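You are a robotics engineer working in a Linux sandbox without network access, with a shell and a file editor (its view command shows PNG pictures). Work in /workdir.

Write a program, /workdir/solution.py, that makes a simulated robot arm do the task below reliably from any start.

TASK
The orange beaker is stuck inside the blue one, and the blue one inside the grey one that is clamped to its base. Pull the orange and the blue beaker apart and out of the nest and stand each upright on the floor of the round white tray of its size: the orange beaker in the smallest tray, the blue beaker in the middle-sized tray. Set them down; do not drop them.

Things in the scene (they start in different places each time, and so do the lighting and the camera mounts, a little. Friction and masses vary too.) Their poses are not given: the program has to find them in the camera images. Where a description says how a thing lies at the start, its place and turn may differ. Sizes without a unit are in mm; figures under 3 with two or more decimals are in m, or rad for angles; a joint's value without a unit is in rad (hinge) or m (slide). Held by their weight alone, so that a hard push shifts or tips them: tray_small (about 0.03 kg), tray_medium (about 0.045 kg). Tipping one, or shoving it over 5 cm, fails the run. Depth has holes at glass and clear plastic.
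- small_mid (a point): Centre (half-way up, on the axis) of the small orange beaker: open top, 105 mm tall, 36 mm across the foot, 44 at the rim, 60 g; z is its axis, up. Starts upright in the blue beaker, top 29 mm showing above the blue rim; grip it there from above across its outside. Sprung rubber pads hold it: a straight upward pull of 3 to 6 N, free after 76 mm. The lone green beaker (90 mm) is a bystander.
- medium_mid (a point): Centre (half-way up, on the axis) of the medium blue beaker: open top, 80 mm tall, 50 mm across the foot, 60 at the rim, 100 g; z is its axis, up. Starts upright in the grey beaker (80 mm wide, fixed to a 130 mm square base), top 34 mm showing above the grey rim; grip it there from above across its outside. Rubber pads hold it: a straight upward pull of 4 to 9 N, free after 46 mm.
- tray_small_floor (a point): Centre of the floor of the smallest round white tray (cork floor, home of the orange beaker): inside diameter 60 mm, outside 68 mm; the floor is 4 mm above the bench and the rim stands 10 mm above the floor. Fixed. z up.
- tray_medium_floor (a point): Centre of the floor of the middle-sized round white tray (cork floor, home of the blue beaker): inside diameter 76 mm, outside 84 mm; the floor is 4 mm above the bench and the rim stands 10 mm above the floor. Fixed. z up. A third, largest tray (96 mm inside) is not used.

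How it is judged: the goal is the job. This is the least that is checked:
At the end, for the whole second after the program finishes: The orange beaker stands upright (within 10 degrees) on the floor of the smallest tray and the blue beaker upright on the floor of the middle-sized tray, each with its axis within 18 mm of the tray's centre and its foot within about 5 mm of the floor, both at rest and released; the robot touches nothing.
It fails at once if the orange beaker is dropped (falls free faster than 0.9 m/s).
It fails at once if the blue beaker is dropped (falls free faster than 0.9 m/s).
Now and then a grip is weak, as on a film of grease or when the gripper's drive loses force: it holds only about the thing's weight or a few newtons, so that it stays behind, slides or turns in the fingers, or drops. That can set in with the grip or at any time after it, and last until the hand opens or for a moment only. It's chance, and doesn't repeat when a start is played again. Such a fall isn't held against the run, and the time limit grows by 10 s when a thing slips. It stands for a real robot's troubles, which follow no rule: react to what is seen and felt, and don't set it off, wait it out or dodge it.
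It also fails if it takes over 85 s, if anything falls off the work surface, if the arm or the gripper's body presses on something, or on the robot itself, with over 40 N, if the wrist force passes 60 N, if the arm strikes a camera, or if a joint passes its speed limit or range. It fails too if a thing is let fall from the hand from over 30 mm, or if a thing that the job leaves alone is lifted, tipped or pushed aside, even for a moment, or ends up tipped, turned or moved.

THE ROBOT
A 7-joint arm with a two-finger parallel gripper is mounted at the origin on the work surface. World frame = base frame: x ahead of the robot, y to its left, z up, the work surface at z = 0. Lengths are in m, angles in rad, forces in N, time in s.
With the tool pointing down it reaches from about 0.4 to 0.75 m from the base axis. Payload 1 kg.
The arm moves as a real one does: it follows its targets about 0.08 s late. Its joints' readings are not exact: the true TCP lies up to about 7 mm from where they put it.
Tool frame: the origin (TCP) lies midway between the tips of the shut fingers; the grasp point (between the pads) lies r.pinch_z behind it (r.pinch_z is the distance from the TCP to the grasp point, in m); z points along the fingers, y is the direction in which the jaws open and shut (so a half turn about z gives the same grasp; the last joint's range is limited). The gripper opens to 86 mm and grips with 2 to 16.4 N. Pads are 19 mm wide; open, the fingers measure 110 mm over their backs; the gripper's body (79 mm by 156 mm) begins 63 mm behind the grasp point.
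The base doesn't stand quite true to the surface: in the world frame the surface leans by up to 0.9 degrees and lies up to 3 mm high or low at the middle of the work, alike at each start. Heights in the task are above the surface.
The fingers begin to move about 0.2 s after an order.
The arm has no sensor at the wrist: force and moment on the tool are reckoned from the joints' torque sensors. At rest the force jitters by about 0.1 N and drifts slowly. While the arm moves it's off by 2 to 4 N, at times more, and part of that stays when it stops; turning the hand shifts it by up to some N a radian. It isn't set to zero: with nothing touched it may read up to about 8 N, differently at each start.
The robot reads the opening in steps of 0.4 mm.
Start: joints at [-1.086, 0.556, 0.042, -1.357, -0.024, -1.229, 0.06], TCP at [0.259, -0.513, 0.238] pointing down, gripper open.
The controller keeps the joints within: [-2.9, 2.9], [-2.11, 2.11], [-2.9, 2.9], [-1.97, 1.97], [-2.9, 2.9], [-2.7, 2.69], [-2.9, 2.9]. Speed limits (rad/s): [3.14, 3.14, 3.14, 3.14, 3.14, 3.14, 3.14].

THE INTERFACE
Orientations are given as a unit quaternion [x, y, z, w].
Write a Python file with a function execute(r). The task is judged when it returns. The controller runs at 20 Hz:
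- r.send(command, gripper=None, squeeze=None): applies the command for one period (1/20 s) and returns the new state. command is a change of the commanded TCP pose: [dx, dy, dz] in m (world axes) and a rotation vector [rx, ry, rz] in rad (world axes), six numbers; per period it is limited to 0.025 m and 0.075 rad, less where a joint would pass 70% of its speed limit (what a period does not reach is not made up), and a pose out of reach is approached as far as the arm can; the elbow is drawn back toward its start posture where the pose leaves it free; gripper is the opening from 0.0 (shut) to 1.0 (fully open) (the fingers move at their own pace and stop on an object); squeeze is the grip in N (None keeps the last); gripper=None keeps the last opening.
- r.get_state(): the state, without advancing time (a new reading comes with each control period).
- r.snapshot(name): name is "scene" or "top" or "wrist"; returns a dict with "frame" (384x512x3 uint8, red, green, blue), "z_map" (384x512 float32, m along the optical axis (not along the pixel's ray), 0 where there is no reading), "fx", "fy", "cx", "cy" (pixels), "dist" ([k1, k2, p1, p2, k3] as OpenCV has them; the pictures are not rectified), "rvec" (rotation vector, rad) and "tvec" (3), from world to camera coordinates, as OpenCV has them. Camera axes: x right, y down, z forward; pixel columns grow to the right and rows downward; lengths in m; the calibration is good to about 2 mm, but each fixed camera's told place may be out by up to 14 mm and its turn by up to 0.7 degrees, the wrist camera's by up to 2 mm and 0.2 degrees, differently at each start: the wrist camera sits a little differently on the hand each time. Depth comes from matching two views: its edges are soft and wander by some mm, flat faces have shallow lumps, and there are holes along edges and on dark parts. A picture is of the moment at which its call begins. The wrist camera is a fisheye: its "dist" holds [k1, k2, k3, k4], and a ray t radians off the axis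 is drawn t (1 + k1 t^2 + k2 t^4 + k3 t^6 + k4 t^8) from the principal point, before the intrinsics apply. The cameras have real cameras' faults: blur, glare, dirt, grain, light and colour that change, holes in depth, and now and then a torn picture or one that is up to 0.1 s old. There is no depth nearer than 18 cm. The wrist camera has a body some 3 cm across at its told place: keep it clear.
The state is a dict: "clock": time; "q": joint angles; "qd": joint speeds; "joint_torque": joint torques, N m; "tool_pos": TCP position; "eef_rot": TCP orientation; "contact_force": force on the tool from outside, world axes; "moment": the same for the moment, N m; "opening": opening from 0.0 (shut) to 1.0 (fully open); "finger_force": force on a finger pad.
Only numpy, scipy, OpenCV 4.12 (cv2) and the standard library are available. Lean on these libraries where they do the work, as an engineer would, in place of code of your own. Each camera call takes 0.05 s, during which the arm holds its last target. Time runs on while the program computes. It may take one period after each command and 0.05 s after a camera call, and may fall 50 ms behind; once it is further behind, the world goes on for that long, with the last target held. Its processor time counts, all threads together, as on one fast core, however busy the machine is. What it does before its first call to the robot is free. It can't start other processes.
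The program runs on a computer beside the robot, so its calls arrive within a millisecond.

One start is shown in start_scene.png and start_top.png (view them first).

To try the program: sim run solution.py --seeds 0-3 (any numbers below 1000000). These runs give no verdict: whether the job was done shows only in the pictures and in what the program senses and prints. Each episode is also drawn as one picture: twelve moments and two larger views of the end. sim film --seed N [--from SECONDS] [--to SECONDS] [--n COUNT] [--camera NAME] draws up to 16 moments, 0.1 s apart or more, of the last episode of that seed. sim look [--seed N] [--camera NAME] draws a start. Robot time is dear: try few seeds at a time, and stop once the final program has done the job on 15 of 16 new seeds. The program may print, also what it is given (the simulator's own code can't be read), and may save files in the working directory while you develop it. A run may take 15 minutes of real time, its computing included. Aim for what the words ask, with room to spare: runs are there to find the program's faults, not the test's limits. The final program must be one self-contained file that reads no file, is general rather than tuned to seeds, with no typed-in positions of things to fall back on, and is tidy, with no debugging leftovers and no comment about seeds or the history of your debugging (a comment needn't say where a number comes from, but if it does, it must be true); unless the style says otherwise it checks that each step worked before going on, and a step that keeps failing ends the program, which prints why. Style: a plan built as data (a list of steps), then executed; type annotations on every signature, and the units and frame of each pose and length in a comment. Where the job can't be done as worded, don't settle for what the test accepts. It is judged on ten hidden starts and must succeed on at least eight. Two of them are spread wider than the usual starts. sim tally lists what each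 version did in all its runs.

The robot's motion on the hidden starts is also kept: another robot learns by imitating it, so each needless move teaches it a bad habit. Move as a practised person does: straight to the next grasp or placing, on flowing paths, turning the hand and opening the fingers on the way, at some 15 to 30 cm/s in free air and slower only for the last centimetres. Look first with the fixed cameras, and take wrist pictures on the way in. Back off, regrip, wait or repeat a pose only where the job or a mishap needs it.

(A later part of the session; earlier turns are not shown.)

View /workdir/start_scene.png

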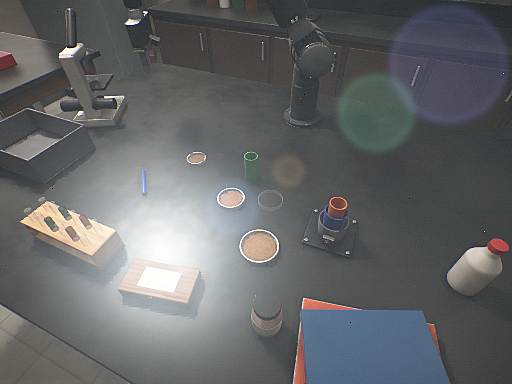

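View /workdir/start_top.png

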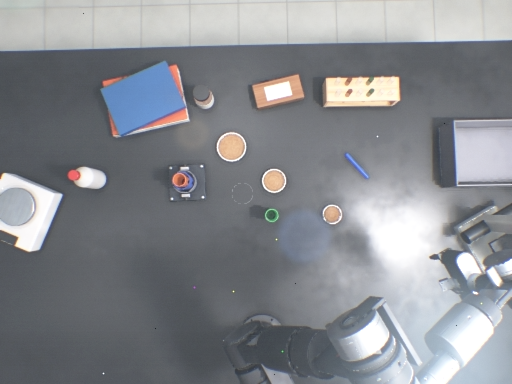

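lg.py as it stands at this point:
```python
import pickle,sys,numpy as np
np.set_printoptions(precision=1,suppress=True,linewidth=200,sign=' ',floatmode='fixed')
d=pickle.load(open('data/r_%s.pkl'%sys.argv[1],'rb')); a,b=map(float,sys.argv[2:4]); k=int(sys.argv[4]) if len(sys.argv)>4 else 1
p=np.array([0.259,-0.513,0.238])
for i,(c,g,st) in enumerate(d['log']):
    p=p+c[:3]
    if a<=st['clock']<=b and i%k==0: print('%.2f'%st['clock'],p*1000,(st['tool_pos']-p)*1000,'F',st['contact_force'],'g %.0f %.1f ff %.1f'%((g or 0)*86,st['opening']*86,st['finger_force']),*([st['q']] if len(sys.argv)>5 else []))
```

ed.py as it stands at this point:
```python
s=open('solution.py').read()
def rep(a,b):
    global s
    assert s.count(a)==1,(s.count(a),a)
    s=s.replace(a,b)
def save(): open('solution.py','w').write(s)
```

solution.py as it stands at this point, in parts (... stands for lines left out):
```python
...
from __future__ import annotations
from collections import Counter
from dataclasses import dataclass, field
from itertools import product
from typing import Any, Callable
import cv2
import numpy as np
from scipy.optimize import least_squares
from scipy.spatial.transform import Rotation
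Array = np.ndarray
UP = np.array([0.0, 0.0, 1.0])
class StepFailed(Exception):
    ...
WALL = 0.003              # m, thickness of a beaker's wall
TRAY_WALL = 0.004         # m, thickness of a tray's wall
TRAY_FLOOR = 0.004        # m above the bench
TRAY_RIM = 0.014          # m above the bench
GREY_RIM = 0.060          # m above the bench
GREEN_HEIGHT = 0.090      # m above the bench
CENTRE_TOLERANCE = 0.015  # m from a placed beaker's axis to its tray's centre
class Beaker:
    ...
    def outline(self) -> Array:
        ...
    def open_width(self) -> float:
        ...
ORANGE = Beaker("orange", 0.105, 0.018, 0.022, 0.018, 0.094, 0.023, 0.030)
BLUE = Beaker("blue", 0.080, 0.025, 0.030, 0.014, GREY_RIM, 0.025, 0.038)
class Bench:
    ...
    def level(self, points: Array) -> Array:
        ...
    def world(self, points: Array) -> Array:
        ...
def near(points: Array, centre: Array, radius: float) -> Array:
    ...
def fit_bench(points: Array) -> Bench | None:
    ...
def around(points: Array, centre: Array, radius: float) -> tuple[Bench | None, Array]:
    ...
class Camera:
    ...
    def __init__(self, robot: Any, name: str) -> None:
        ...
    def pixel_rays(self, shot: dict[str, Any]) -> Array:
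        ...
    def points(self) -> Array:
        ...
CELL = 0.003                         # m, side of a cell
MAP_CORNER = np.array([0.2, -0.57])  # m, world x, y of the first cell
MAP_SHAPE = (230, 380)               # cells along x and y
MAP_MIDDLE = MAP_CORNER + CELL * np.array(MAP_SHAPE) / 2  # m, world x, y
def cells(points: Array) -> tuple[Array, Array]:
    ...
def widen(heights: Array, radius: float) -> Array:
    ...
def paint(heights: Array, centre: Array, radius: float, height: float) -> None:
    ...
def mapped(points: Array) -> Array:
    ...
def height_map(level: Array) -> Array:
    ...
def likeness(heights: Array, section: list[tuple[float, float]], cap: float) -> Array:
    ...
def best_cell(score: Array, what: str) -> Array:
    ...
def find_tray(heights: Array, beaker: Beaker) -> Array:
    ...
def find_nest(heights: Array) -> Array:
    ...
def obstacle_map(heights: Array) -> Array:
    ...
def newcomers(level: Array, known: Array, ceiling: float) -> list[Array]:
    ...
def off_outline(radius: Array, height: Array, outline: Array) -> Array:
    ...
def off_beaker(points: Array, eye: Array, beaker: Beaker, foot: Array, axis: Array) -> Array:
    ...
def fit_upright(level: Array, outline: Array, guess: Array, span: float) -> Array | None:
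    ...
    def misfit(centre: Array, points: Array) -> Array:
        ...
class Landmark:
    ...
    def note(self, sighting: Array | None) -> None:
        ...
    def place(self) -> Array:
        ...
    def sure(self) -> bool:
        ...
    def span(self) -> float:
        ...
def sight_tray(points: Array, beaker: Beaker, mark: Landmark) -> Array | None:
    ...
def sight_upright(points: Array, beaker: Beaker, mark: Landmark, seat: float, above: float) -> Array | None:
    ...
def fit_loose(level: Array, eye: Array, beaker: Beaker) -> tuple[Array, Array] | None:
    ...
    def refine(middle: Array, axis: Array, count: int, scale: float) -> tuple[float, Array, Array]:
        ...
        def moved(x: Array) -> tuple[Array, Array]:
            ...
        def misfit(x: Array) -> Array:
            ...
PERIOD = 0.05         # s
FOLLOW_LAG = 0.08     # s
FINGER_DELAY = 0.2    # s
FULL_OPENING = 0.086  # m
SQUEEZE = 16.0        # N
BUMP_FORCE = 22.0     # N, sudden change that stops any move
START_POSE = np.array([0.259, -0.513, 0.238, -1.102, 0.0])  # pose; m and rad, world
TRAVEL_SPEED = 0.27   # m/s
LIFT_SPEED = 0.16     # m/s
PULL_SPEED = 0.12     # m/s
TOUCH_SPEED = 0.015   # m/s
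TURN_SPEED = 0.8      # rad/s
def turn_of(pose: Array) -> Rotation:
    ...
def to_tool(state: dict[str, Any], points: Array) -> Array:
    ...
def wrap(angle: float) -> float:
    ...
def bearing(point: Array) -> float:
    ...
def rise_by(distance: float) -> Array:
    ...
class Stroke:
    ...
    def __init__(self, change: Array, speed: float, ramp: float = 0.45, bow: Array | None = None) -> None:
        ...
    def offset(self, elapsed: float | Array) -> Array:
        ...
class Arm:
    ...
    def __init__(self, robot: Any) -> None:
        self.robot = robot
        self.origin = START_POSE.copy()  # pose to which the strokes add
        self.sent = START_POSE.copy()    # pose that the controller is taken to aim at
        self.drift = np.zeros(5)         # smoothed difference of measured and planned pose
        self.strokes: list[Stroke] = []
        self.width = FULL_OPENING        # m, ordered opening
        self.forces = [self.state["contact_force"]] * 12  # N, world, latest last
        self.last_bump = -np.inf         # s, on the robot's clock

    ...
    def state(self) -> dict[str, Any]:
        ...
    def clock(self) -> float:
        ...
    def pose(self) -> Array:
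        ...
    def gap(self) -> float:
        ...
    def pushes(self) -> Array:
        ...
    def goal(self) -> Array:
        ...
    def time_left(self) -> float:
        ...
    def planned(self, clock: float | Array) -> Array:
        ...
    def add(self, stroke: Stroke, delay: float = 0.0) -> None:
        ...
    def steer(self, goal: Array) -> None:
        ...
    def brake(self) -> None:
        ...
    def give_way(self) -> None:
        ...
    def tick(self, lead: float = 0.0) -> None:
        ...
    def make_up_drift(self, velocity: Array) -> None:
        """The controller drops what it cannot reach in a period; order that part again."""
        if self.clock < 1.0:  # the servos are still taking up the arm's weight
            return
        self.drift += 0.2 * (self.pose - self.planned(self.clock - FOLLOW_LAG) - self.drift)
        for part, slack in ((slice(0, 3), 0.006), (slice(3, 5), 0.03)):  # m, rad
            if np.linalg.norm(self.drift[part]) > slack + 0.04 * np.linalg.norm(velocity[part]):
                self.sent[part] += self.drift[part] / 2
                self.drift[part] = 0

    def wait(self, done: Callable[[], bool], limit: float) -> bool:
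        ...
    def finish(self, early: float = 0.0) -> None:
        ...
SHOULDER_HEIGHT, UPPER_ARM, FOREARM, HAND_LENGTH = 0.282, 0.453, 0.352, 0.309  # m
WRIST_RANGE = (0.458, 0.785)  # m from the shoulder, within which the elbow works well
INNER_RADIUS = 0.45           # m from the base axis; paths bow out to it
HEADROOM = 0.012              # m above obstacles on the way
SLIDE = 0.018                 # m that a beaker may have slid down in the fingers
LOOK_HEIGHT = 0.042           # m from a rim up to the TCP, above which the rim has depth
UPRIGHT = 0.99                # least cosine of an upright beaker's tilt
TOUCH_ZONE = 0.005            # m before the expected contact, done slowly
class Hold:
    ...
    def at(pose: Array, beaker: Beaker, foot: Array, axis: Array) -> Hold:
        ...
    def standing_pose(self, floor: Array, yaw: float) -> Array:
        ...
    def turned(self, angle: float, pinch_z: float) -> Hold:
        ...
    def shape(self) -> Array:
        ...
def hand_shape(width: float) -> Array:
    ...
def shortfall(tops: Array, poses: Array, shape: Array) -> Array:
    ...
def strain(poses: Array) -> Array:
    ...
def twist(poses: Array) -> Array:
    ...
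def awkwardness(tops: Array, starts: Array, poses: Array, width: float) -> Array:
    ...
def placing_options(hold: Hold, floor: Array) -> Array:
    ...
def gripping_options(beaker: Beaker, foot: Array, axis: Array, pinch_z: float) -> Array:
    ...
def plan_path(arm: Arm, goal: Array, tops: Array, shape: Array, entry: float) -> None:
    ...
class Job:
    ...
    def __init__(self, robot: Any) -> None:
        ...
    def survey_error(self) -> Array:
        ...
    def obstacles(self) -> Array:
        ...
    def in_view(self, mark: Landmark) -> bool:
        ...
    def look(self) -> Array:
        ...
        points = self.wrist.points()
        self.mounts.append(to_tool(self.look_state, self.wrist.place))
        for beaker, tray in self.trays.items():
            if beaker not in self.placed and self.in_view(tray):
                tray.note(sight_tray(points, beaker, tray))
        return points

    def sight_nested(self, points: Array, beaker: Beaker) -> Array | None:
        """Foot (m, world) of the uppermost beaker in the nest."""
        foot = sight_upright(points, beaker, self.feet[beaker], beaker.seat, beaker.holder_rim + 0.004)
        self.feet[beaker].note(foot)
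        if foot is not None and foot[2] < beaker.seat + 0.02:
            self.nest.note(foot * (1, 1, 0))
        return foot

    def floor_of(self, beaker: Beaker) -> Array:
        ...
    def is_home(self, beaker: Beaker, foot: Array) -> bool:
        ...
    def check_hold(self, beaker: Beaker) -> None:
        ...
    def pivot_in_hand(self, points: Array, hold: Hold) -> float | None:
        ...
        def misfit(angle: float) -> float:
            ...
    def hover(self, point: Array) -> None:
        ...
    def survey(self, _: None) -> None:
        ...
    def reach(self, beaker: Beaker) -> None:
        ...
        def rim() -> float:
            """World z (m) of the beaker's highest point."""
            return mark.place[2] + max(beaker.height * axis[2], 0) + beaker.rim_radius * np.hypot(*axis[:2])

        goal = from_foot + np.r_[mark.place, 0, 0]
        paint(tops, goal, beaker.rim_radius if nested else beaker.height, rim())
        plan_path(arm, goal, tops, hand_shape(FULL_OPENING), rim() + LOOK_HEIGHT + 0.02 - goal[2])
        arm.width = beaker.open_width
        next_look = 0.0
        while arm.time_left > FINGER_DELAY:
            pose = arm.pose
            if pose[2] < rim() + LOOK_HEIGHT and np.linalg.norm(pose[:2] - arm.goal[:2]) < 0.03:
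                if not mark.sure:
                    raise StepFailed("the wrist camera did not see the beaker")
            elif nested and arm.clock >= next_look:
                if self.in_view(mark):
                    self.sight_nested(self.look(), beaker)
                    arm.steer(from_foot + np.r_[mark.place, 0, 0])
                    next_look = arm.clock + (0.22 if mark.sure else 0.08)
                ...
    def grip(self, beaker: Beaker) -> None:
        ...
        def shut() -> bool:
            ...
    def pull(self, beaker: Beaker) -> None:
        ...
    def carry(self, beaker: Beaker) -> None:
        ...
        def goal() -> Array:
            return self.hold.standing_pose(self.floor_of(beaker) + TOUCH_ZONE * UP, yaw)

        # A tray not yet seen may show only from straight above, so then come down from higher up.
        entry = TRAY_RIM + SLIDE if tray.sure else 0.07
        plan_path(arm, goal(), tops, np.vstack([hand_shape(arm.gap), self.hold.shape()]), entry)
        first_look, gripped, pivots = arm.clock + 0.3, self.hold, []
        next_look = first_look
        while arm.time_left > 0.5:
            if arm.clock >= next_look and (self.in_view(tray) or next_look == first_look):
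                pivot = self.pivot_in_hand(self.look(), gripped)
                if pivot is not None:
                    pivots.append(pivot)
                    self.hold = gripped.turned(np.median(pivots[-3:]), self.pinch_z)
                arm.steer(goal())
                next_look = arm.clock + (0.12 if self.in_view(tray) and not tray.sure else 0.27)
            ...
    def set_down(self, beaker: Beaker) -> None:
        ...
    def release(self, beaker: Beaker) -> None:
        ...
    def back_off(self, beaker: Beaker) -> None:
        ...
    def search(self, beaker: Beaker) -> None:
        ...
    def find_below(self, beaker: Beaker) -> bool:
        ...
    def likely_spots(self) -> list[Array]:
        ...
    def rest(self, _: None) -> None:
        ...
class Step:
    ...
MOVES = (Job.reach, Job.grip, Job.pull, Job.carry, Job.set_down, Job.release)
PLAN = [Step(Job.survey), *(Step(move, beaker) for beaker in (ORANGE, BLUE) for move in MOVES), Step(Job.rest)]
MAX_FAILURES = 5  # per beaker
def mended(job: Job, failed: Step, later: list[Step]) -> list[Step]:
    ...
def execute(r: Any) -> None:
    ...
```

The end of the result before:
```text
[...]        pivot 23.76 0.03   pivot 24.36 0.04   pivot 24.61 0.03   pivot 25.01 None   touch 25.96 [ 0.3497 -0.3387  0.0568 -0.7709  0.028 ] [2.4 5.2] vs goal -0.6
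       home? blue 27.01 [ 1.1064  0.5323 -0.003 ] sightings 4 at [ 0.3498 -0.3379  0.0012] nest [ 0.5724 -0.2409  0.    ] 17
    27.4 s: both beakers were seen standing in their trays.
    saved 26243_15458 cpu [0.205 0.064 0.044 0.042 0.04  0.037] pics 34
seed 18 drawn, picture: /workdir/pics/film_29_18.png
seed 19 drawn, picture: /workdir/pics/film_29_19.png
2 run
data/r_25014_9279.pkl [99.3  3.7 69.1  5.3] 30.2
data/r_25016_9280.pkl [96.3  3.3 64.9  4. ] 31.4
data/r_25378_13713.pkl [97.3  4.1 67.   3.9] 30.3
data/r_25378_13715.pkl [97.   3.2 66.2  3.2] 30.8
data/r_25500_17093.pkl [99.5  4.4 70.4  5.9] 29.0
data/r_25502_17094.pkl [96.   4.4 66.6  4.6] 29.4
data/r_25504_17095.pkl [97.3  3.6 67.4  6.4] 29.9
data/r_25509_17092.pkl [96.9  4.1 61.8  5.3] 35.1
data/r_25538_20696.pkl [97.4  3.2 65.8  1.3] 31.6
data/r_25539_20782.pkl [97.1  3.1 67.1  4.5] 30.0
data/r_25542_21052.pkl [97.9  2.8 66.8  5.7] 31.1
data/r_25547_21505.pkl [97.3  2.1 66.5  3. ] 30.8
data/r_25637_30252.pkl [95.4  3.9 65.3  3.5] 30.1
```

```bash
cd /workdir; python3 lg.py 25509_17092 9.3 12.3 1 q
```

```text
9.30 [ 382.6  246.2  180.9] [-1.3 -1.1 -5.6] F [-2.1  0.5  0.4] g 84 67.8 ff 0.0 [ 0.8  0.4 -0.2 -1.9  0.1 -0.8 -0.1]
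9.35 [ 384.2  245.6  182.3] [-3.5 -0.8 -3.6] F [-3.6 -0.5  0.0] g 84 67.8 ff 0.0 [ 0.8  0.4 -0.2 -1.9  0.1 -0.8 -0.1]
9.40 [ 387.0  244.4  182.8] [-4.2  1.3 -0.9] F [-1.7 -0.9  0.8] g 84 67.8 ff 0.0 [ 0.8  0.4 -0.2 -1.8  0.1 -0.8 -0.1]
9.45 [ 391.5  242.5  182.8] [-6.7  3.7  0.2] F [-2.7  0.1  0.3] g 84 72.1 ff 0.0 [ 0.8  0.4 -0.2 -1.8  0.1 -0.8 -0.1]
9.50 [ 397.7  239.9  182.8] [-9.8  4.8  1.9] F [-2.6 -0.4  1.7] g 84 79.0 ff 0.0 [ 0.8  0.4 -0.2 -1.8  0.1 -0.8 -0.1]
9.55 [ 405.7  236.5  182.8] [-10.8   5.4   3.7] F [-2.2 -0.3  2.0] g 84 82.2 ff 0.0 [ 0.8  0.4 -0.2 -1.8  0.1 -0.8 -0.1]
9.60 [ 415.2  232.5  182.8] [-12.0   6.1   3.6] F [-2.4  0.4  1.3] g 84 83.3 ff 0.0 [ 0.7  0.4 -0.2 -1.8  0.1 -0.8 -0.1]
9.65 [ 426.1  227.9  182.8] [-14.2   6.2   3.1] F [-2.4 -0.2 -0.0] g 84 83.6 ff 0.0 [ 0.7  0.4 -0.2 -1.8  0.1 -0.9 -0.1]
9.70 [ 444.1  220.3  182.8] [-21.7   8.6   3.2] F [-3.1 -0.4  1.7] g 84 84.0 ff 0.0 [ 0.7  0.4 -0.2 -1.8  0.1 -0.9 -0.1]
9.80 [ 462.7  212.3  182.8] [-11.3   2.4   2.8] F [ 5.0 -1.6  0.3] g 84 84.0 ff 0.0 [ 0.7  0.5 -0.2 -1.7  0.1 -0.9 -0.1]
9.85 [ 474.9  206.8  182.4] [-21.6   3.7   3.6] F [-9.6 -1.5  0.9] g 84 84.0 ff 0.0 [ 0.6  0.5 -0.2 -1.7  0.1 -0.9 -0.1]
9.90 [ 492.9  198.0  181.3] [-20.7  11.2   4.8] F [-0.0  2.5  1.4] g 84 84.0 ff 0.0 [ 0.6  0.5 -0.2 -1.6  0.1 -0.9 -0.1]
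10.00 [ 511.1  189.5  180.5] [-11.7   0.3   2.5] F [ 5.0 -2.4 -0.4] g 84 84.0 ff 0.0 [ 0.5  0.6 -0.2 -1.6  0.1 -1.0 -0.1]
10.05 [ 523.6  184.3  180.1] [-22.2   2.6   3.3] F [-9.3 -1.2  0.5] g 84 84.0 ff 0.0 [ 0.5  0.6 -0.2 -1.5  0.1 -1.0 -0.1]
10.10 [ 542.6  176.5  179.2] [-22.2  11.1   4.4] F [ 2.2  3.4  1.4] g 84 84.0 ff 0.0 [ 0.5  0.6 -0.2 -1.5  0.1 -1.0 -0.1]
10.20 [ 561.0  168.9  178.0] [-12.4   0.5   1.9] F [ 4.4 -2.7 -1.4] g 84 84.0 ff 0.0 [ 0.5  0.6 -0.2 -1.4  0.1 -1.1 -0.1]
10.25 [ 572.1  164.2  176.5] [-21.4   1.0   4.0] F [-10.0  -3.6   0.8] g 84 84.0 ff 0.0 [ 0.4  0.7 -0.2 -1.4  0.1 -1.1 -0.1]
10.30 [ 581.9  160.1  173.8] [-10.9   6.6   6.4] F [ 2.0  3.3  2.7] g 84 84.0 ff 0.0 [ 0.4  0.7 -0.2 -1.3  0.1 -1.1 -0.1]
10.35 [ 590.2  156.6  169.8] [-10.0   3.7   6.7] F [-1.9 -0.4  0.3] g 84 84.0 ff 0.0 [ 0.4  0.7 -0.2 -1.3  0.1 -1.1 -0.1]
10.40 [ 596.7  153.8  164.5] [-8.2 -0.8  8.2] F [-1.7  0.2  0.8] g 84 84.0 ff 0.0 [ 0.4  0.7 -0.1 -1.3  0.1 -1.1 -0.0]
10.45 [ 603.2  151.1  154.3] [-6.2 -1.9 13.7] F [-2.0 -0.6  2.6] g 84 84.0 ff 0.0 [ 0.4  0.7 -0.1 -1.3  0.1 -1.1 -0.0]
10.55 [ 606.3  149.8  142.6] [-2.8 -3.6 10.0] F [ 0.3  0.0 -1.2] g 84 84.0 ff 0.0 [ 0.3  0.8 -0.1 -1.2  0.1 -1.1 -0.0]
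10.60 [ 607.1  149.6  134.7] [-2.6 -3.3 12.8] F [-4.8 -1.0  1.1] g 84 84.0 ff 0.0 [ 0.3  0.8 -0.1 -1.3  0.1 -1.1 -0.0]
10.65 [ 607.2  149.9  126.9] [ 5.1 -0.5 14.9] F [ 2.0  1.0  1.0] g 84 84.0 ff 0.0 [ 0.3  0.8 -0.1 -1.2  0.1 -1.1 -0.0]
10.70 [ 607.2  150.2  119.0] [ 3.5 -0.2 13.8] F [-1.2 -0.8  0.8] g 84 84.0 ff 0.0 [ 0.3  0.8 -0.1 -1.3  0.1 -1.1 -0.0]
10.75 [ 607.3  150.3  111.1] [ 2.3 -0.1 12.8] F [-0.5 -0.8  0.4] g 84 84.0 ff 0.0 [ 0.3  0.8 -0.1 -1.3  0.1 -1.1 -0.0]
10.80 [ 607.3  150.3  103.2] [  2.7   0.4  13.1] F [-1.2 -0.1  1.8] g 84 84.0 ff 0.0 [ 0.3  0.8 -0.1 -1.3  0.1 -1.1 -0.0]
10.85 [ 607.3  150.3   95.2] [  2.9   0.7  13.6] F [-1.4  0.6  2.4] g 84 84.0 ff 0.0 [ 0.3  0.8 -0.1 -1.3  0.1 -1.0 -0.0]
10.90 [ 607.3  150.3   87.4] [  3.1   0.8  13.5] F [-1.3  0.1  1.8] g 84 84.0 ff 0.0 [ 0.3  0.8 -0.1 -1.3  0.1 -1.0 -0.0]
10.95 [ 607.3  150.3   80.3] [  2.9   0.6  12.5] F [-1.5  0.4 -0.0] g 84 84.0 ff 0.0 [ 0.3  0.8 -0.1 -1.3  0.1 -1.0 -0.0]
11.00 [ 607.3  150.3   74.2] [  2.7   0.6  10.9] F [-0.7 -0.7  1.2] g 84 84.0 ff 0.0 [ 0.3  0.9 -0.1 -1.3  0.1 -1.0 -0.0]
11.05 [ 607.3  150.3   69.4] [ 2.3  0.5  8.7] F [-1.6 -0.4  1.2] g 84 84.0 ff 0.0 [ 0.3  0.9 -0.1 -1.3  0.1 -1.0 -0.0]
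11.10 [ 607.3  150.3   66.0] [ 1.6  0.5  6.2] F [-0.7 -0.1  0.4] g 84 84.0 ff 0.0 [ 0.3  0.9 -0.1 -1.3  0.1 -1.0 -0.0]
11.15 [ 607.3  150.3   63.9] [ 0.9  0.4  3.8] F [-0.8 -1.1  0.6] g 0 84.0 ff 0.0 [ 0.3  0.9 -0.1 -1.3  0.1 -1.0 -0.0]
11.20 [ 607.3  150.3   62.9] [ 0.7  0.2  2.1] F [-0.9  0.1  0.8] g 0 84.0 ff 0.0 [ 0.3  0.9 -0.1 -1.3  0.1 -1.0 -0.0]
11.25 [ 607.3  150.3   62.6] [ 0.7 -0.0  1.2] F [-1.7 -0.2  0.6] g 0 84.0 ff 0.0 [ 0.3  0.9 -0.1 -1.3  0.1 -0.9 -0.0]
11.30 [ 607.3  150.3   62.6] [ 1.0 -0.2  1.0] F [-1.6 -0.5  0.4] g 0 84.0 ff 0.0 [ 0.3  0.9 -0.1 -1.3  0.1 -0.9 -0.0]
11.35 [ 607.3  150.3   62.6] [ 1.2 -0.2  0.8] F [-1.5  0.0  0.7] g 0 80.0 ff 0.0 [ 0.3  0.9 -0.1 -1.3  0.1 -0.9 -0.0]
11.40 [ 607.3  150.3   62.6] [ 0.9 -0.3  0.1] F [-1.5 -0.2  0.6] g 0 72.9 ff 0.0 [ 0.3  0.9 -0.1 -1.3  0.1 -0.9 -0.0]
11.45 [ 607.3  150.3   62.6] [ 0.3 -0.4 -0.6] F [-1.9  0.5  0.2] g 0 64.2 ff 0.0 [ 0.3  0.9 -0.1 -1.3  0.1 -0.9 -0.0]
11.50 [ 607.3  150.3   62.6] [ 0.1  0.1 -0.8] F [-2.3  0.6  0.0] g 0 58.1 ff 15.8 [ 0.3  0.9 -0.1 -1.3  0.1 -0.9 -0.0]
11.55 [ 607.3  150.3   62.6] [ 0.1  0.1 -0.8] F [-2.6  0.2  2.5] g 0 58.1 ff 15.7 [ 0.3  0.9 -0.1 -1.3  0.1 -0.9 -0.0]
11.60 [ 607.3  150.3   62.6] [ 0.1  0.1 -0.9] F [-3.4  0.8  4.4] g 0 58.1 ff 15.7 [ 0.3  0.9 -0.1 -1.3  0.1 -0.9 -0.0]
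11.65 [ 607.3  150.3   62.9] [ 0.1  0.1 -1.2] F [-3.6  1.0  6.0] g 0 58.1 ff 15.7 [ 0.3  0.9 -0.1 -1.3  0.1 -0.9 -0.0]
11.70 [ 607.3  150.3   63.7] [ 0.1  0.1 -1.9] F [-3.2  0.6  4.5] g 0 58.1 ff 15.7 [ 0.3  0.9 -0.1 -1.3  0.1 -0.9 -0.0]
11.75 [ 607.3  150.3   65.0] [ 0.1  0.1 -3.3] F [-2.9  0.7  2.4] g 0 58.1 ff 15.7 [ 0.3  0.9 -0.1 -1.3  0.1 -0.9  0.0]
11.80 [ 607.3  150.3   67.2] [ 0.1  0.1 -5.4] F [-1.9  0.7 -1.7] g 0 58.1 ff 15.8 [ 0.3  0.9 -0.1 -1.3  0.0 -0.9  0.0]
11.85 [ 607.3  150.3   70.2] [-0.3  0.0 -8.1] F [ 0.2  0.6 -6.8] g 0 58.1 ff 15.9 [ 0.3  0.9 -0.0 -1.3  0.0 -0.9  0.0]
11.90 [ 607.3  150.3   74.0] [ -1.0  -0.1 -10.2] F [ 1.1  1.3 -8.4] g 0 58.1 ff 15.9 [ 0.3  0.9 -0.0 -1.3  0.0 -1.0  0.0]
11.95 [ 607.3  150.3   78.7] [ -1.4  -0.2 -10.8] F [ 3.0  1.6 -7.3] g 0 58.1 ff 15.9 [ 0.3  0.9 -0.0 -1.3  0.0 -1.0  0.0]
12.00 [ 607.3  150.3   83.9] [ -2.1  -0.5 -10.9] F [ 1.7  1.0 -6.9] g 0 58.1 ff 15.9 [ 0.3  0.9 -0.0 -1.3  0.0 -1.0  0.0]
12.05 [ 607.3  150.3   89.6] [ -3.1  -1.4 -10.9] F [ 0.4 -0.7 -4.5] g 0 58.1 ff 15.8 [ 0.3  0.8 -0.0 -1.3  0.0 -1.0  0.0]
12.10 [ 607.3  150.3   95.6] [ -3.2  -1.5 -10.1] F [-0.3  0.4 -3.1] g 0 58.1 ff 15.8 [ 0.3  0.8 -0.0 -1.3  0.0 -1.0  0.0]
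12.15 [ 607.3  150.3  101.6] [-2.2 -1.6 -8.3] F [-0.8  0.1 -1.7] g 0 58.1 ff 15.8 [ 0.3  0.8 -0.0 -1.3  0.0 -1.0  0.0]
12.20 [ 607.3  150.3  107.6] [-1.3 -1.4 -6.8] F [-1.6  0.4 -0.4] g 0 58.1 ff 15.8 [ 0.3  0.8 -0.0 -1.3  0.0 -1.0  0.0]
12.25 [ 607.3  150.3  113.6] [-0.7 -1.3 -6.4] F [-0.4 -0.7 -0.9] g 0 58.1 ff 15.8 [ 0.3  0.8 -0.0 -1.3  0.0 -1.0  0.0]
12.30 [ 607.3  150.3  119.4] [-0.7 -1.1 -6.3] F [-1.5 -0.3 -1.1] g 0 58.1 ff 15.8 [ 0.3  0.8 -0.0 -1.3  0.0 -1.0  0.0]
```

```bash
cd /workdir; cat > e7.py <<'E'
import ed
from ed import rep,save
rep('''        for part, slack in ((slice(0, 3), 0.006), (slice(3, 5), 0.03)):  # m, rad
            if np.linalg.norm(self.drift[part]) > slack + 0.04 * np.linalg.norm(velocity[part]):
                self.sent[part] += self.drift[part] / 2
                self.drift[part] = 0
''','''        slacks = (0.003, 0.02) if self.drifted else (0.01, 0.04)  # m, rad
        for part, slack in zip((slice(0, 3), slice(3, 5)), slacks):
            if np.linalg.norm(self.drift[part]) > slack + 0.04 * np.linalg.norm(velocity[part]):
                self.sent[part] += self.drift[part] / 2
                self.drift[part], self.drifted = 0, True
''')
rep('''# smoothed difference of measured and planned pose
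''','''# smoothed difference of measured and planned pose
        self.drifted = False             # once it has, sent is only an estimate and is watched closely
''')
rep("next_look = arm.clock + (0.22 if mark.sure else 0.08)","next_look = self.next_look(mark)")
rep("next_look = arm.clock + (0.12 if self.in_view(tray) and not tray.sure else 0.27)","next_look = self.next_look(tray)")
rep('''    def sight_nested(''','''    def next_look(self, mark: Landmark) -> float:
        """When (s) to look again. Each picture checks the arm a little, so they are spaced unless time is short."""
        urgent = not mark.sure and np.linalg.norm(mark.place[:2] - self.arm.pose[:2]) < 0.07
        return self.arm.clock + (0.03 if urgent else 0.23)

    def sight_nested(''')
save()
E
python3 e7.py; sed -n '/^class Job/,$p' solution.py; awk 'length>120' solution.py; wc -l solution.py
```

```text
class Job:
    """What is known of the scene, and the steps that act on it."""

    def __init__(self, robot: Any) -> None:
        self.arm = Arm(robot)
        self.pinch_z = float(robot.pinch_z)  # m
        self.wrist = Camera(robot, "wrist")
        self.fixed = [Camera(robot, "top"), Camera(robot, "scene")]
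        self.first_points: list[Array] = []      # m, world, per fixed camera
        self.surveyed = np.zeros(MAP_SHAPE, np.float32)  # obstacle map of the survey
        self.nest = Landmark(np.zeros(3))        # on the nest's axis
        self.trays: dict[Beaker, Landmark] = {}  # centres of the floors
        self.feet: dict[Beaker, Landmark] = {}   # centres of the beakers' feet
        self.axes = {ORANGE: UP, BLUE: UP}       # unit vectors from foot to rim, world
        self.nested = {ORANGE, BLUE}
        self.placed: set[Beaker] = set()
        self.hold: Hold | None = None
        self.look_state = self.arm.state         # the robot's state at the last wrist picture
        self.glimpse: Array | None = None        # m, world: what may be the lost beaker
        self.mounts: list[Array] = []            # m, tool: the wrist camera in each picture

    # What the steps share

    @property
    def survey_error(self) -> Array:
        """What to add (m, world) to a place that the survey gave."""
        return (self.nest.place - self.nest.guess) * (1, 1, 0)

    def obstacles(self) -> Array:
        """Height map (m above the bench) of all that stands at a known place."""
        rows, cols = np.round(self.survey_error[:2] / CELL)
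        tops = cv2.warpAffine(self.surveyed, np.array([[1, 0, cols], [0, 1, rows]]), MAP_SHAPE[::-1])
        paint(tops, self.nest.place, 0.042, GREY_RIM)
        for beaker in (BLUE, ORANGE):
            if beaker in self.nested or beaker in self.placed:
                foot = self.feet[beaker].place
                paint(tops, foot, beaker.rim_radius, foot[2] + beaker.height)
        return tops

    def in_view(self, mark: Landmark) -> bool:
        """Whether it is near the hand, and not behind the fingers as the wrist camera sees them."""
        pose = self.arm.pose
        offset = mark.place - pose[:3]  # m, world
        x, y, _ = turn_of(pose * (1, 1, 1, 1, 0)).inv().apply(offset)  # m, upright tool
        return np.hypot(x - 0.04, y) < 0.2 and x > -0.03 - max(0.5 * y, -0.15 * y)

    def look(self) -> Array:
        """Take a wrist picture without stopping; returns its points (m, world)."""
        self.arm.tick(lead=PERIOD / 2)
        self.look_state = self.arm.state
        points = self.wrist.points()
        self.mounts.append(to_tool(self.look_state, self.wrist.place))
        for beaker, tray in self.trays.items():
            if beaker not in self.placed and self.in_view(tray):
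                tray.note(sight_tray(points, beaker, tray))
        return points

    def next_look(self, mark: Landmark) -> float:
        """When (s) to look again. Each picture checks the arm a little, so they are spaced unless time is short."""
        urgent = not mark.sure and np.linalg.norm(mark.place[:2] - self.arm.pose[:2]) < 0.07
        return self.arm.clock + (0.03 if urgent else 0.23)

    def sight_nested(self, points: Array, beaker: Beaker) -> Array | None:
        """Foot (m, world) of the uppermost beaker in the nest."""
        foot = sight_upright(points, beaker, self.feet[beaker], beaker.seat, beaker.holder_rim + 0.004)
        self.feet[beaker].note(foot)
        if foot is not None and foot[2] < beaker.seat + 0.02:
            self.nest.note(foot * (1, 1, 0))
        return foot

    def floor_of(self, beaker: Beaker) -> Array:
        """Centre (m, world) of the floor of the beaker's tray."""
        tray = self.trays[beaker]
        return tray.place if tray.sightings else tray.place + self.survey_error

    def is_home(self, beaker: Beaker, foot: Array) -> bool:
        """Whether an upright beaker with this foot (m, world) stands well in its tray."""
        error = foot - self.floor_of(beaker)
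        return np.linalg.norm(error[:2]) < CENTRE_TOLERANCE and abs(error[2]) < 0.005

    def check_hold(self, beaker: Beaker) -> None:
        if self.arm.gap < 2 * beaker.foot_radius - 0.004:
            self.hold = None
            raise StepFailed("the beaker slipped out of the fingers")

    def pivot_in_hand(self, points: Array, hold: Hold) -> float | None:
        """Angle (rad) by which the beaker is seen to have turned between the pads from this hold."""
        local = to_tool(self.look_state, near(points, self.look_state["tool_pos"], 0.1))
        local = local[np.linalg.norm(local, axis=1) < np.linalg.norm(hold.foot)]
        stale = np.linalg.norm(self.mounts[-1] - np.median(self.mounts, axis=0)) > 0.0025
        if stale or len(local) < 40:
            return None

        def misfit(angle: float) -> float:
            turned = hold.turned(angle, self.pinch_z)
            return np.minimum(off_beaker(local, self.mounts[-1], hold.beaker, turned.foot, turned.axis), 0.004).mean()

        rough = min(np.arange(-10, 11) * 0.08, key=misfit)
        angle = min(rough + np.arange(-4, 5) * 0.015, key=misfit)
        return angle if misfit(angle) < 0.0017 else None

    def hover(self, point: Array) -> None:
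        """Bring the hand, pointing down, to rest with its camera above point (m, world)."""
        radius = np.clip(np.linalg.norm(point[:2]) - 0.06, 0.42, 0.72)
        height = np.clip(self.arm.goal[2], 0.18, 0.25)
        goal = np.r_[radius * point[:2] / np.linalg.norm(point[:2]), height, bearing(point), 0]
        plan_path(self.arm, goal, np.maximum(self.obstacles(), 0.11), hand_shape(FULL_OPENING), 0)
        self.arm.finish()

    # The steps

    def survey(self, _: None) -> None:
        """Find the nest, the trays and the obstacles with the fixed cameras."""
        self.first_points = [camera.points() for camera in self.fixed]
        reasons = []
        for camera, points in zip(self.fixed, self.first_points):
            try:
                heights = height_map(mapped(points))
                nest = find_nest(heights)
                self.trays = {b: Landmark(np.r_[find_tray(heights, b), TRAY_FLOOR]) for b in (ORANGE, BLUE)}
            except StepFailed as failure:
                reasons.append(f"{camera.name} camera: {failure}")
                continue
            self.nest = Landmark(np.r_[nest, 0])
            self.feet = {b: Landmark(np.r_[nest, b.seat]) for b in (ORANGE, BLUE)}
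            self.surveyed = obstacle_map(heights)
            around_nest = np.zeros_like(self.surveyed)
            paint(around_nest, nest, 0.07, 1)
            self.surveyed[(around_nest > 0) & (self.surveyed > 0.025)] = 0.045  # m, the clamps
            return
        raise StepFailed("; ".join(reasons))

    def reach(self, beaker: Beaker) -> None:
        """Bring the open fingers around the beaker, aiming by wrist pictures on the way."""
        arm, mark, axis, tops = self.arm, self.feet[beaker], self.axes[beaker], self.obstacles()
        nested = beaker in self.nested
        if nested and not mark.sightings:
            mark.guess = self.nest.place + beaker.seat * UP
            mark.note(mark.guess if self.nest.sure else None)
        if axis[2] < -0.5:
            raise StepFailed("the beaker stands upside down")
        options = gripping_options(beaker, mark.place, axis, self.pinch_z)
        placings = np.vstack([placing_options(Hold.at(pose, beaker, mark.place, axis), self.floor_of(beaker))
                              for pose in options])
        onward = awkwardness(tops, options.repeat(len(placings) // len(options), axis=0), placings, beaker.open_width)
        costs = (awkwardness(tops * (not nested), arm.goal[None], options, beaker.open_width)
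                 + onward.reshape(len(options), -1).min(axis=1))
        from_foot = options[costs.argmin()] - np.r_[mark.place, 0, 0]

        def rim() -> float:
            """World z (m) of the beaker's highest point."""
            return mark.place[2] + max(beaker.height * axis[2], 0) + beaker.rim_radius * np.hypot(*axis[:2])

        goal = from_foot + np.r_[mark.place, 0, 0]
        paint(tops, goal, beaker.rim_radius if nested else beaker.height, rim())
        plan_path(arm, goal, tops, hand_shape(FULL_OPENING), rim() + LOOK_HEIGHT + 0.02 - goal[2])
        arm.width = beaker.open_width
        next_look = 0.0
        while arm.time_left > FINGER_DELAY:
            pose = arm.pose
            if pose[2] < rim() + LOOK_HEIGHT and np.linalg.norm(pose[:2] - arm.goal[:2]) < 0.03:
                if not mark.sure:
                    raise StepFailed("the wrist camera did not see the beaker")
            elif nested and arm.clock >= next_look:
                if self.in_view(mark):
                    self.sight_nested(self.look(), beaker)
                    arm.steer(from_foot + np.r_[mark.place, 0, 0])
                    next_look = self.next_look(mark)
                elif any(self.in_view(tray) and not tray.sure for tray in self.trays.values()):
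                    self.look()
                    next_look = arm.clock + 0.3
            arm.tick()

    def grip(self, beaker: Beaker) -> None:
        """Shut the fingers and check that the beaker is between them."""
        arm, gaps = self.arm, []
        arm.width = 0.0

        def shut() -> bool:
            gaps.append(arm.gap)
            return len(gaps) > 1 and gaps[-1] < 2 * beaker.rim_radius + 0.004 and gaps[-2] - gaps[-1] < 0.001

        if not arm.wait(shut, 1.5) or arm.gap < 2 * beaker.foot_radius - 0.004:
            raise StepFailed(f"the fingers shut to {1000 * arm.gap:.0f} mm, which is not the beaker's width")
        arm.give_way()
        self.hold = Hold.at(arm.pose, beaker, self.feet[beaker].place, self.axes[beaker])

    def pull(self, beaker: Beaker) -> None:
        """Draw the beaker straight up until it is free."""
        arm, foot = self.arm, self.feet[beaker].place
        way = max(beaker.holder_rim - foot[2], 0) if beaker in self.nested else 0.03
        free = arm.goal[2] + way  # m, world z of the TCP
        arm.add(Stroke(rise_by(way + SLIDE + HEADROOM), PULL_SPEED, 0.55))
        while arm.planned(arm.clock)[2] < free:
            arm.tick()
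            self.check_hold(beaker)
        self.nested.discard(beaker)

    def carry(self, beaker: Beaker) -> None:
        """Bring the beaker upright to just above its tray's floor, aiming on the way."""
        arm, tray, tops = self.arm, self.trays[beaker], self.obstacles()
        options = placing_options(self.hold, self.floor_of(beaker))
        yaw = options[awkwardness(tops, arm.goal[None], options, beaker.open_width).argmin(), 3]

        def goal() -> Array:
            return self.hold.standing_pose(self.floor_of(beaker) + TOUCH_ZONE * UP, yaw)

        # A tray not yet seen may show only from straight above, so then come down from higher up.
        entry = TRAY_RIM + SLIDE if tray.sure else 0.07
        plan_path(arm, goal(), tops, np.vstack([hand_shape(arm.gap), self.hold.shape()]), entry)
        first_look, gripped, pivots = arm.clock + 0.3, self.hold, []
        next_look = first_look
        while arm.time_left > 0.5:
            if arm.clock >= next_look and (self.in_view(tray) or next_look == first_look):
                pivot = self.pivot_in_hand(self.look(), gripped)
                if pivot is not None:
                    pivots.append(pivot)
                    self.hold = gripped.turned(np.median(pivots[-3:]), self.pinch_z)
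                arm.steer(goal())
                next_look = self.next_look(tray)
            arm.tick()
            self.check_hold(beaker)

    def set_down(self, beaker: Beaker) -> None:
        """Lower the beaker until it is felt to stand."""
        arm = self.arm
        expected = arm.goal[2] - TOUCH_ZONE  # m, world z of the TCP
        arm.add(Stroke(rise_by(-2.5 * TOUCH_ZONE), TOUCH_SPEED, 0.2), max(arm.time_left - 0.25, 0))
        while arm.time_left > 0:
            arm.tick()
            self.check_hold(beaker)
            above, pushes = arm.pose[2] - expected, arm.pushes[:, 2]
            felt = 2.2 if above < TOUCH_ZONE else 4.5  # N; the reading is rougher at speed
            if pushes.min() > felt or pushes[-1] > 2 * felt:
                arm.give_way()
                if above > beaker.grip_depth + 0.005:
                    raise StepFailed(f"the beaker met something {1000 * above:.0f} mm above the tray's floor")
                return
        # Past the floor without a push: a weak grip has let the standing beaker slide up.

    def release(self, beaker: Beaker) -> None:
        """Open the fingers, rise, and see on the way that the beaker stands in its tray."""
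        arm, floor = self.arm, self.floor_of(beaker)
        arm.width = beaker.open_width
        if not arm.wait(lambda: arm.gap > 2 * beaker.rim_radius + 0.003, 1.5):
            raise StepFailed("the fingers did not open")
        self.hold = None
        view = floor[2] + beaker.height + LOOK_HEIGHT  # m, world z of the TCP
        arm.add(Stroke(rise_by(view + 0.035 - arm.goal[2]), LIFT_SPEED))
        arm.wait(lambda: arm.pose[2] > view - 0.005, 2.0)
        if abs(arm.goal[4]) > 0.35:  # from a hand tipped this far the camera cannot see the beaker
            self.hover(floor)
        mark = self.feet[beaker] = Landmark(floor)
        self.axes[beaker] = UP
        for _ in range(3):
            mark.note(sight_upright(self.look(), beaker, mark, TRAY_FLOOR, 0.03))
            if mark.sightings and self.is_home(beaker, mark.sightings[-1]):
                self.placed.add(beaker)
                return
        raise StepFailed("the beaker is not seen standing in its tray")

    def back_off(self, beaker: Beaker) -> None:
        """After a failure, stop and rise clear; an empty hand opens and rises until it can see."""
        arm = self.arm
        arm.brake()
        lift = 0.03
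        if not self.hold:
            arm.width = beaker.open_width
            arm.wait(lambda: not 2 * beaker.foot_radius - 0.004 < arm.gap < 2 * beaker.rim_radius + 0.003, 1.0)
            here = arm.goal
            rim = beaker.seat + beaker.height  # m above the bench, the highest to be expected
            if np.linalg.norm(here[:2] - self.nest.place[:2]) < 0.08:
                rim = np.clip(here[2] - 0.015, rim, beaker.holder_rim + beaker.height)
            lift = max(rim + LOOK_HEIGHT + 0.01 - here[2], 0)
        arm.add(Stroke(rise_by(lift), LIFT_SPEED))
        arm.finish(0.1)

    def search(self, beaker: Beaker) -> None:
        """Find a beaker that stayed behind or fell."""
        tried: list[Array] = []
        while not self.find_below(beaker):
            if len(tried) == 4:
                raise StepFailed("the beaker is nowhere to be seen at rest")
            spots = self.likely_spots()
            tried.append(next((spot for spot in spots
                               if all(np.linalg.norm((spot - old)[:2]) > 0.03 for old in tried)), spots[0]))
            self.hover(tried[-1])

    def find_below(self, beaker: Beaker) -> bool:
        """Look for the beaker under the hand, in the nest or loose, until it is seen at rest."""
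        self.nested.discard(beaker)
        self.feet[beaker], self.glimpse = Landmark(self.nest.place + beaker.seat * UP), None
        known, misses, last = self.obstacles(), 0, None
        for _ in range(12):
            points = self.look()
            if self.in_view(self.nest) and self.sight_nested(points, beaker) is not None:
                if self.feet[beaker].sure:
                    self.nested.add(beaker)
                    self.axes[beaker] = UP
                    return True
                continue
            bench, level = around(points, self.wrist.place, 0.25)
            clusters = newcomers(level, known, 0.21)
            fit = next(filter(None, (fit_loose(c, bench.level(self.wrist.place), beaker) for c in clusters)), None)
            if fit is None:
                self.glimpse = clusters[0].mean(axis=0) if clusters else self.glimpse
                misses += 1
                if misses == 2:
                    break
                continue
            foot, axis = bench.world(fit[0]), fit[1]
            self.glimpse = foot + axis * beaker.height / 2
            if last is not None and np.linalg.norm(foot - last[0]) < 0.004 and axis @ last[1] > 0.997:
                self.feet[beaker] = Landmark(foot, [foot, foot])
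                self.axes[beaker] = UP if axis[2] > UPRIGHT else axis
                if axis[2] > UPRIGHT and self.is_home(beaker, foot):
                    self.placed.add(beaker)
                return True
            last = foot, axis
        return False

    def likely_spots(self) -> list[Array]:
        """Where (m, world) the wrist camera or the fixed cameras see something new, and then the nest."""
        clusters = []
        for camera, first in zip(self.fixed, self.first_points):
            known = obstacle_map(height_map(mapped(first)))
            for other in self.placed:
                paint(known, self.feet[other].place, 0.05, 0.125)
            clusters += newcomers(mapped(camera.points()), known, 0.125)
        spots = [self.glimpse, *(c.mean(axis=0) for c in sorted(clusters, key=len, reverse=True)), self.nest.place]
        return [spot for spot in spots if spot is not None]

    def rest(self, _: None) -> None:
        """Let the last move run out."""
        self.arm.finish(-0.1)


# ------------------------------------------------------------------- the plan

@dataclass(frozen=True)
class Step:
    action: Callable[[Job, Any], None]
    beaker: Beaker | None = None


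MOVES = (Job.reach, Job.grip, Job.pull, Job.carry, Job.set_down, Job.release)
PLAN = [Step(Job.survey), *(Step(move, beaker) for beaker in (ORANGE, BLUE) for move in MOVES), Step(Job.rest)]
MAX_FAILURES = 5  # per beaker


def mended(job: Job, failed: Step, later: list[Step]) -> list[Step]:
    """The steps to do after one has failed."""
    if failed.beaker is None:
        return [failed, *later]
    if job.hold:
        again = MOVES[MOVES.index(Job.pull if failed.beaker in job.nested else Job.carry):]
    else:
        again = (Job.search, *MOVES)
    return [*(Step(move, failed.beaker) for move in (Job.back_off, *again)),
            *(step for step in later if step.beaker != failed.beaker)]


def execute(r: Any) -> None:
    job, steps, failures = Job(r), list(PLAN), Counter()
    while steps:
        step = steps.pop(0)
        if step.beaker in job.placed:
            continue
        try:
            step.action(job, step.beaker)
        except StepFailed as failure:
            name = step.action.__name__ + (f" ({step.beaker.name})" if step.beaker else "")
            print(f"{job.arm.clock:.1f} s: {name} failed: {failure}")
            failures[step.beaker] += 1
            if failures[step.beaker] >= MAX_FAILURES:
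                print("Giving up: the step keeps failing.")
                return
            steps = mended(job, step, steps)
    print(f"{job.arm.clock:.1f} s: both beakers were seen standing in their trays.")
1112 solution.py
```

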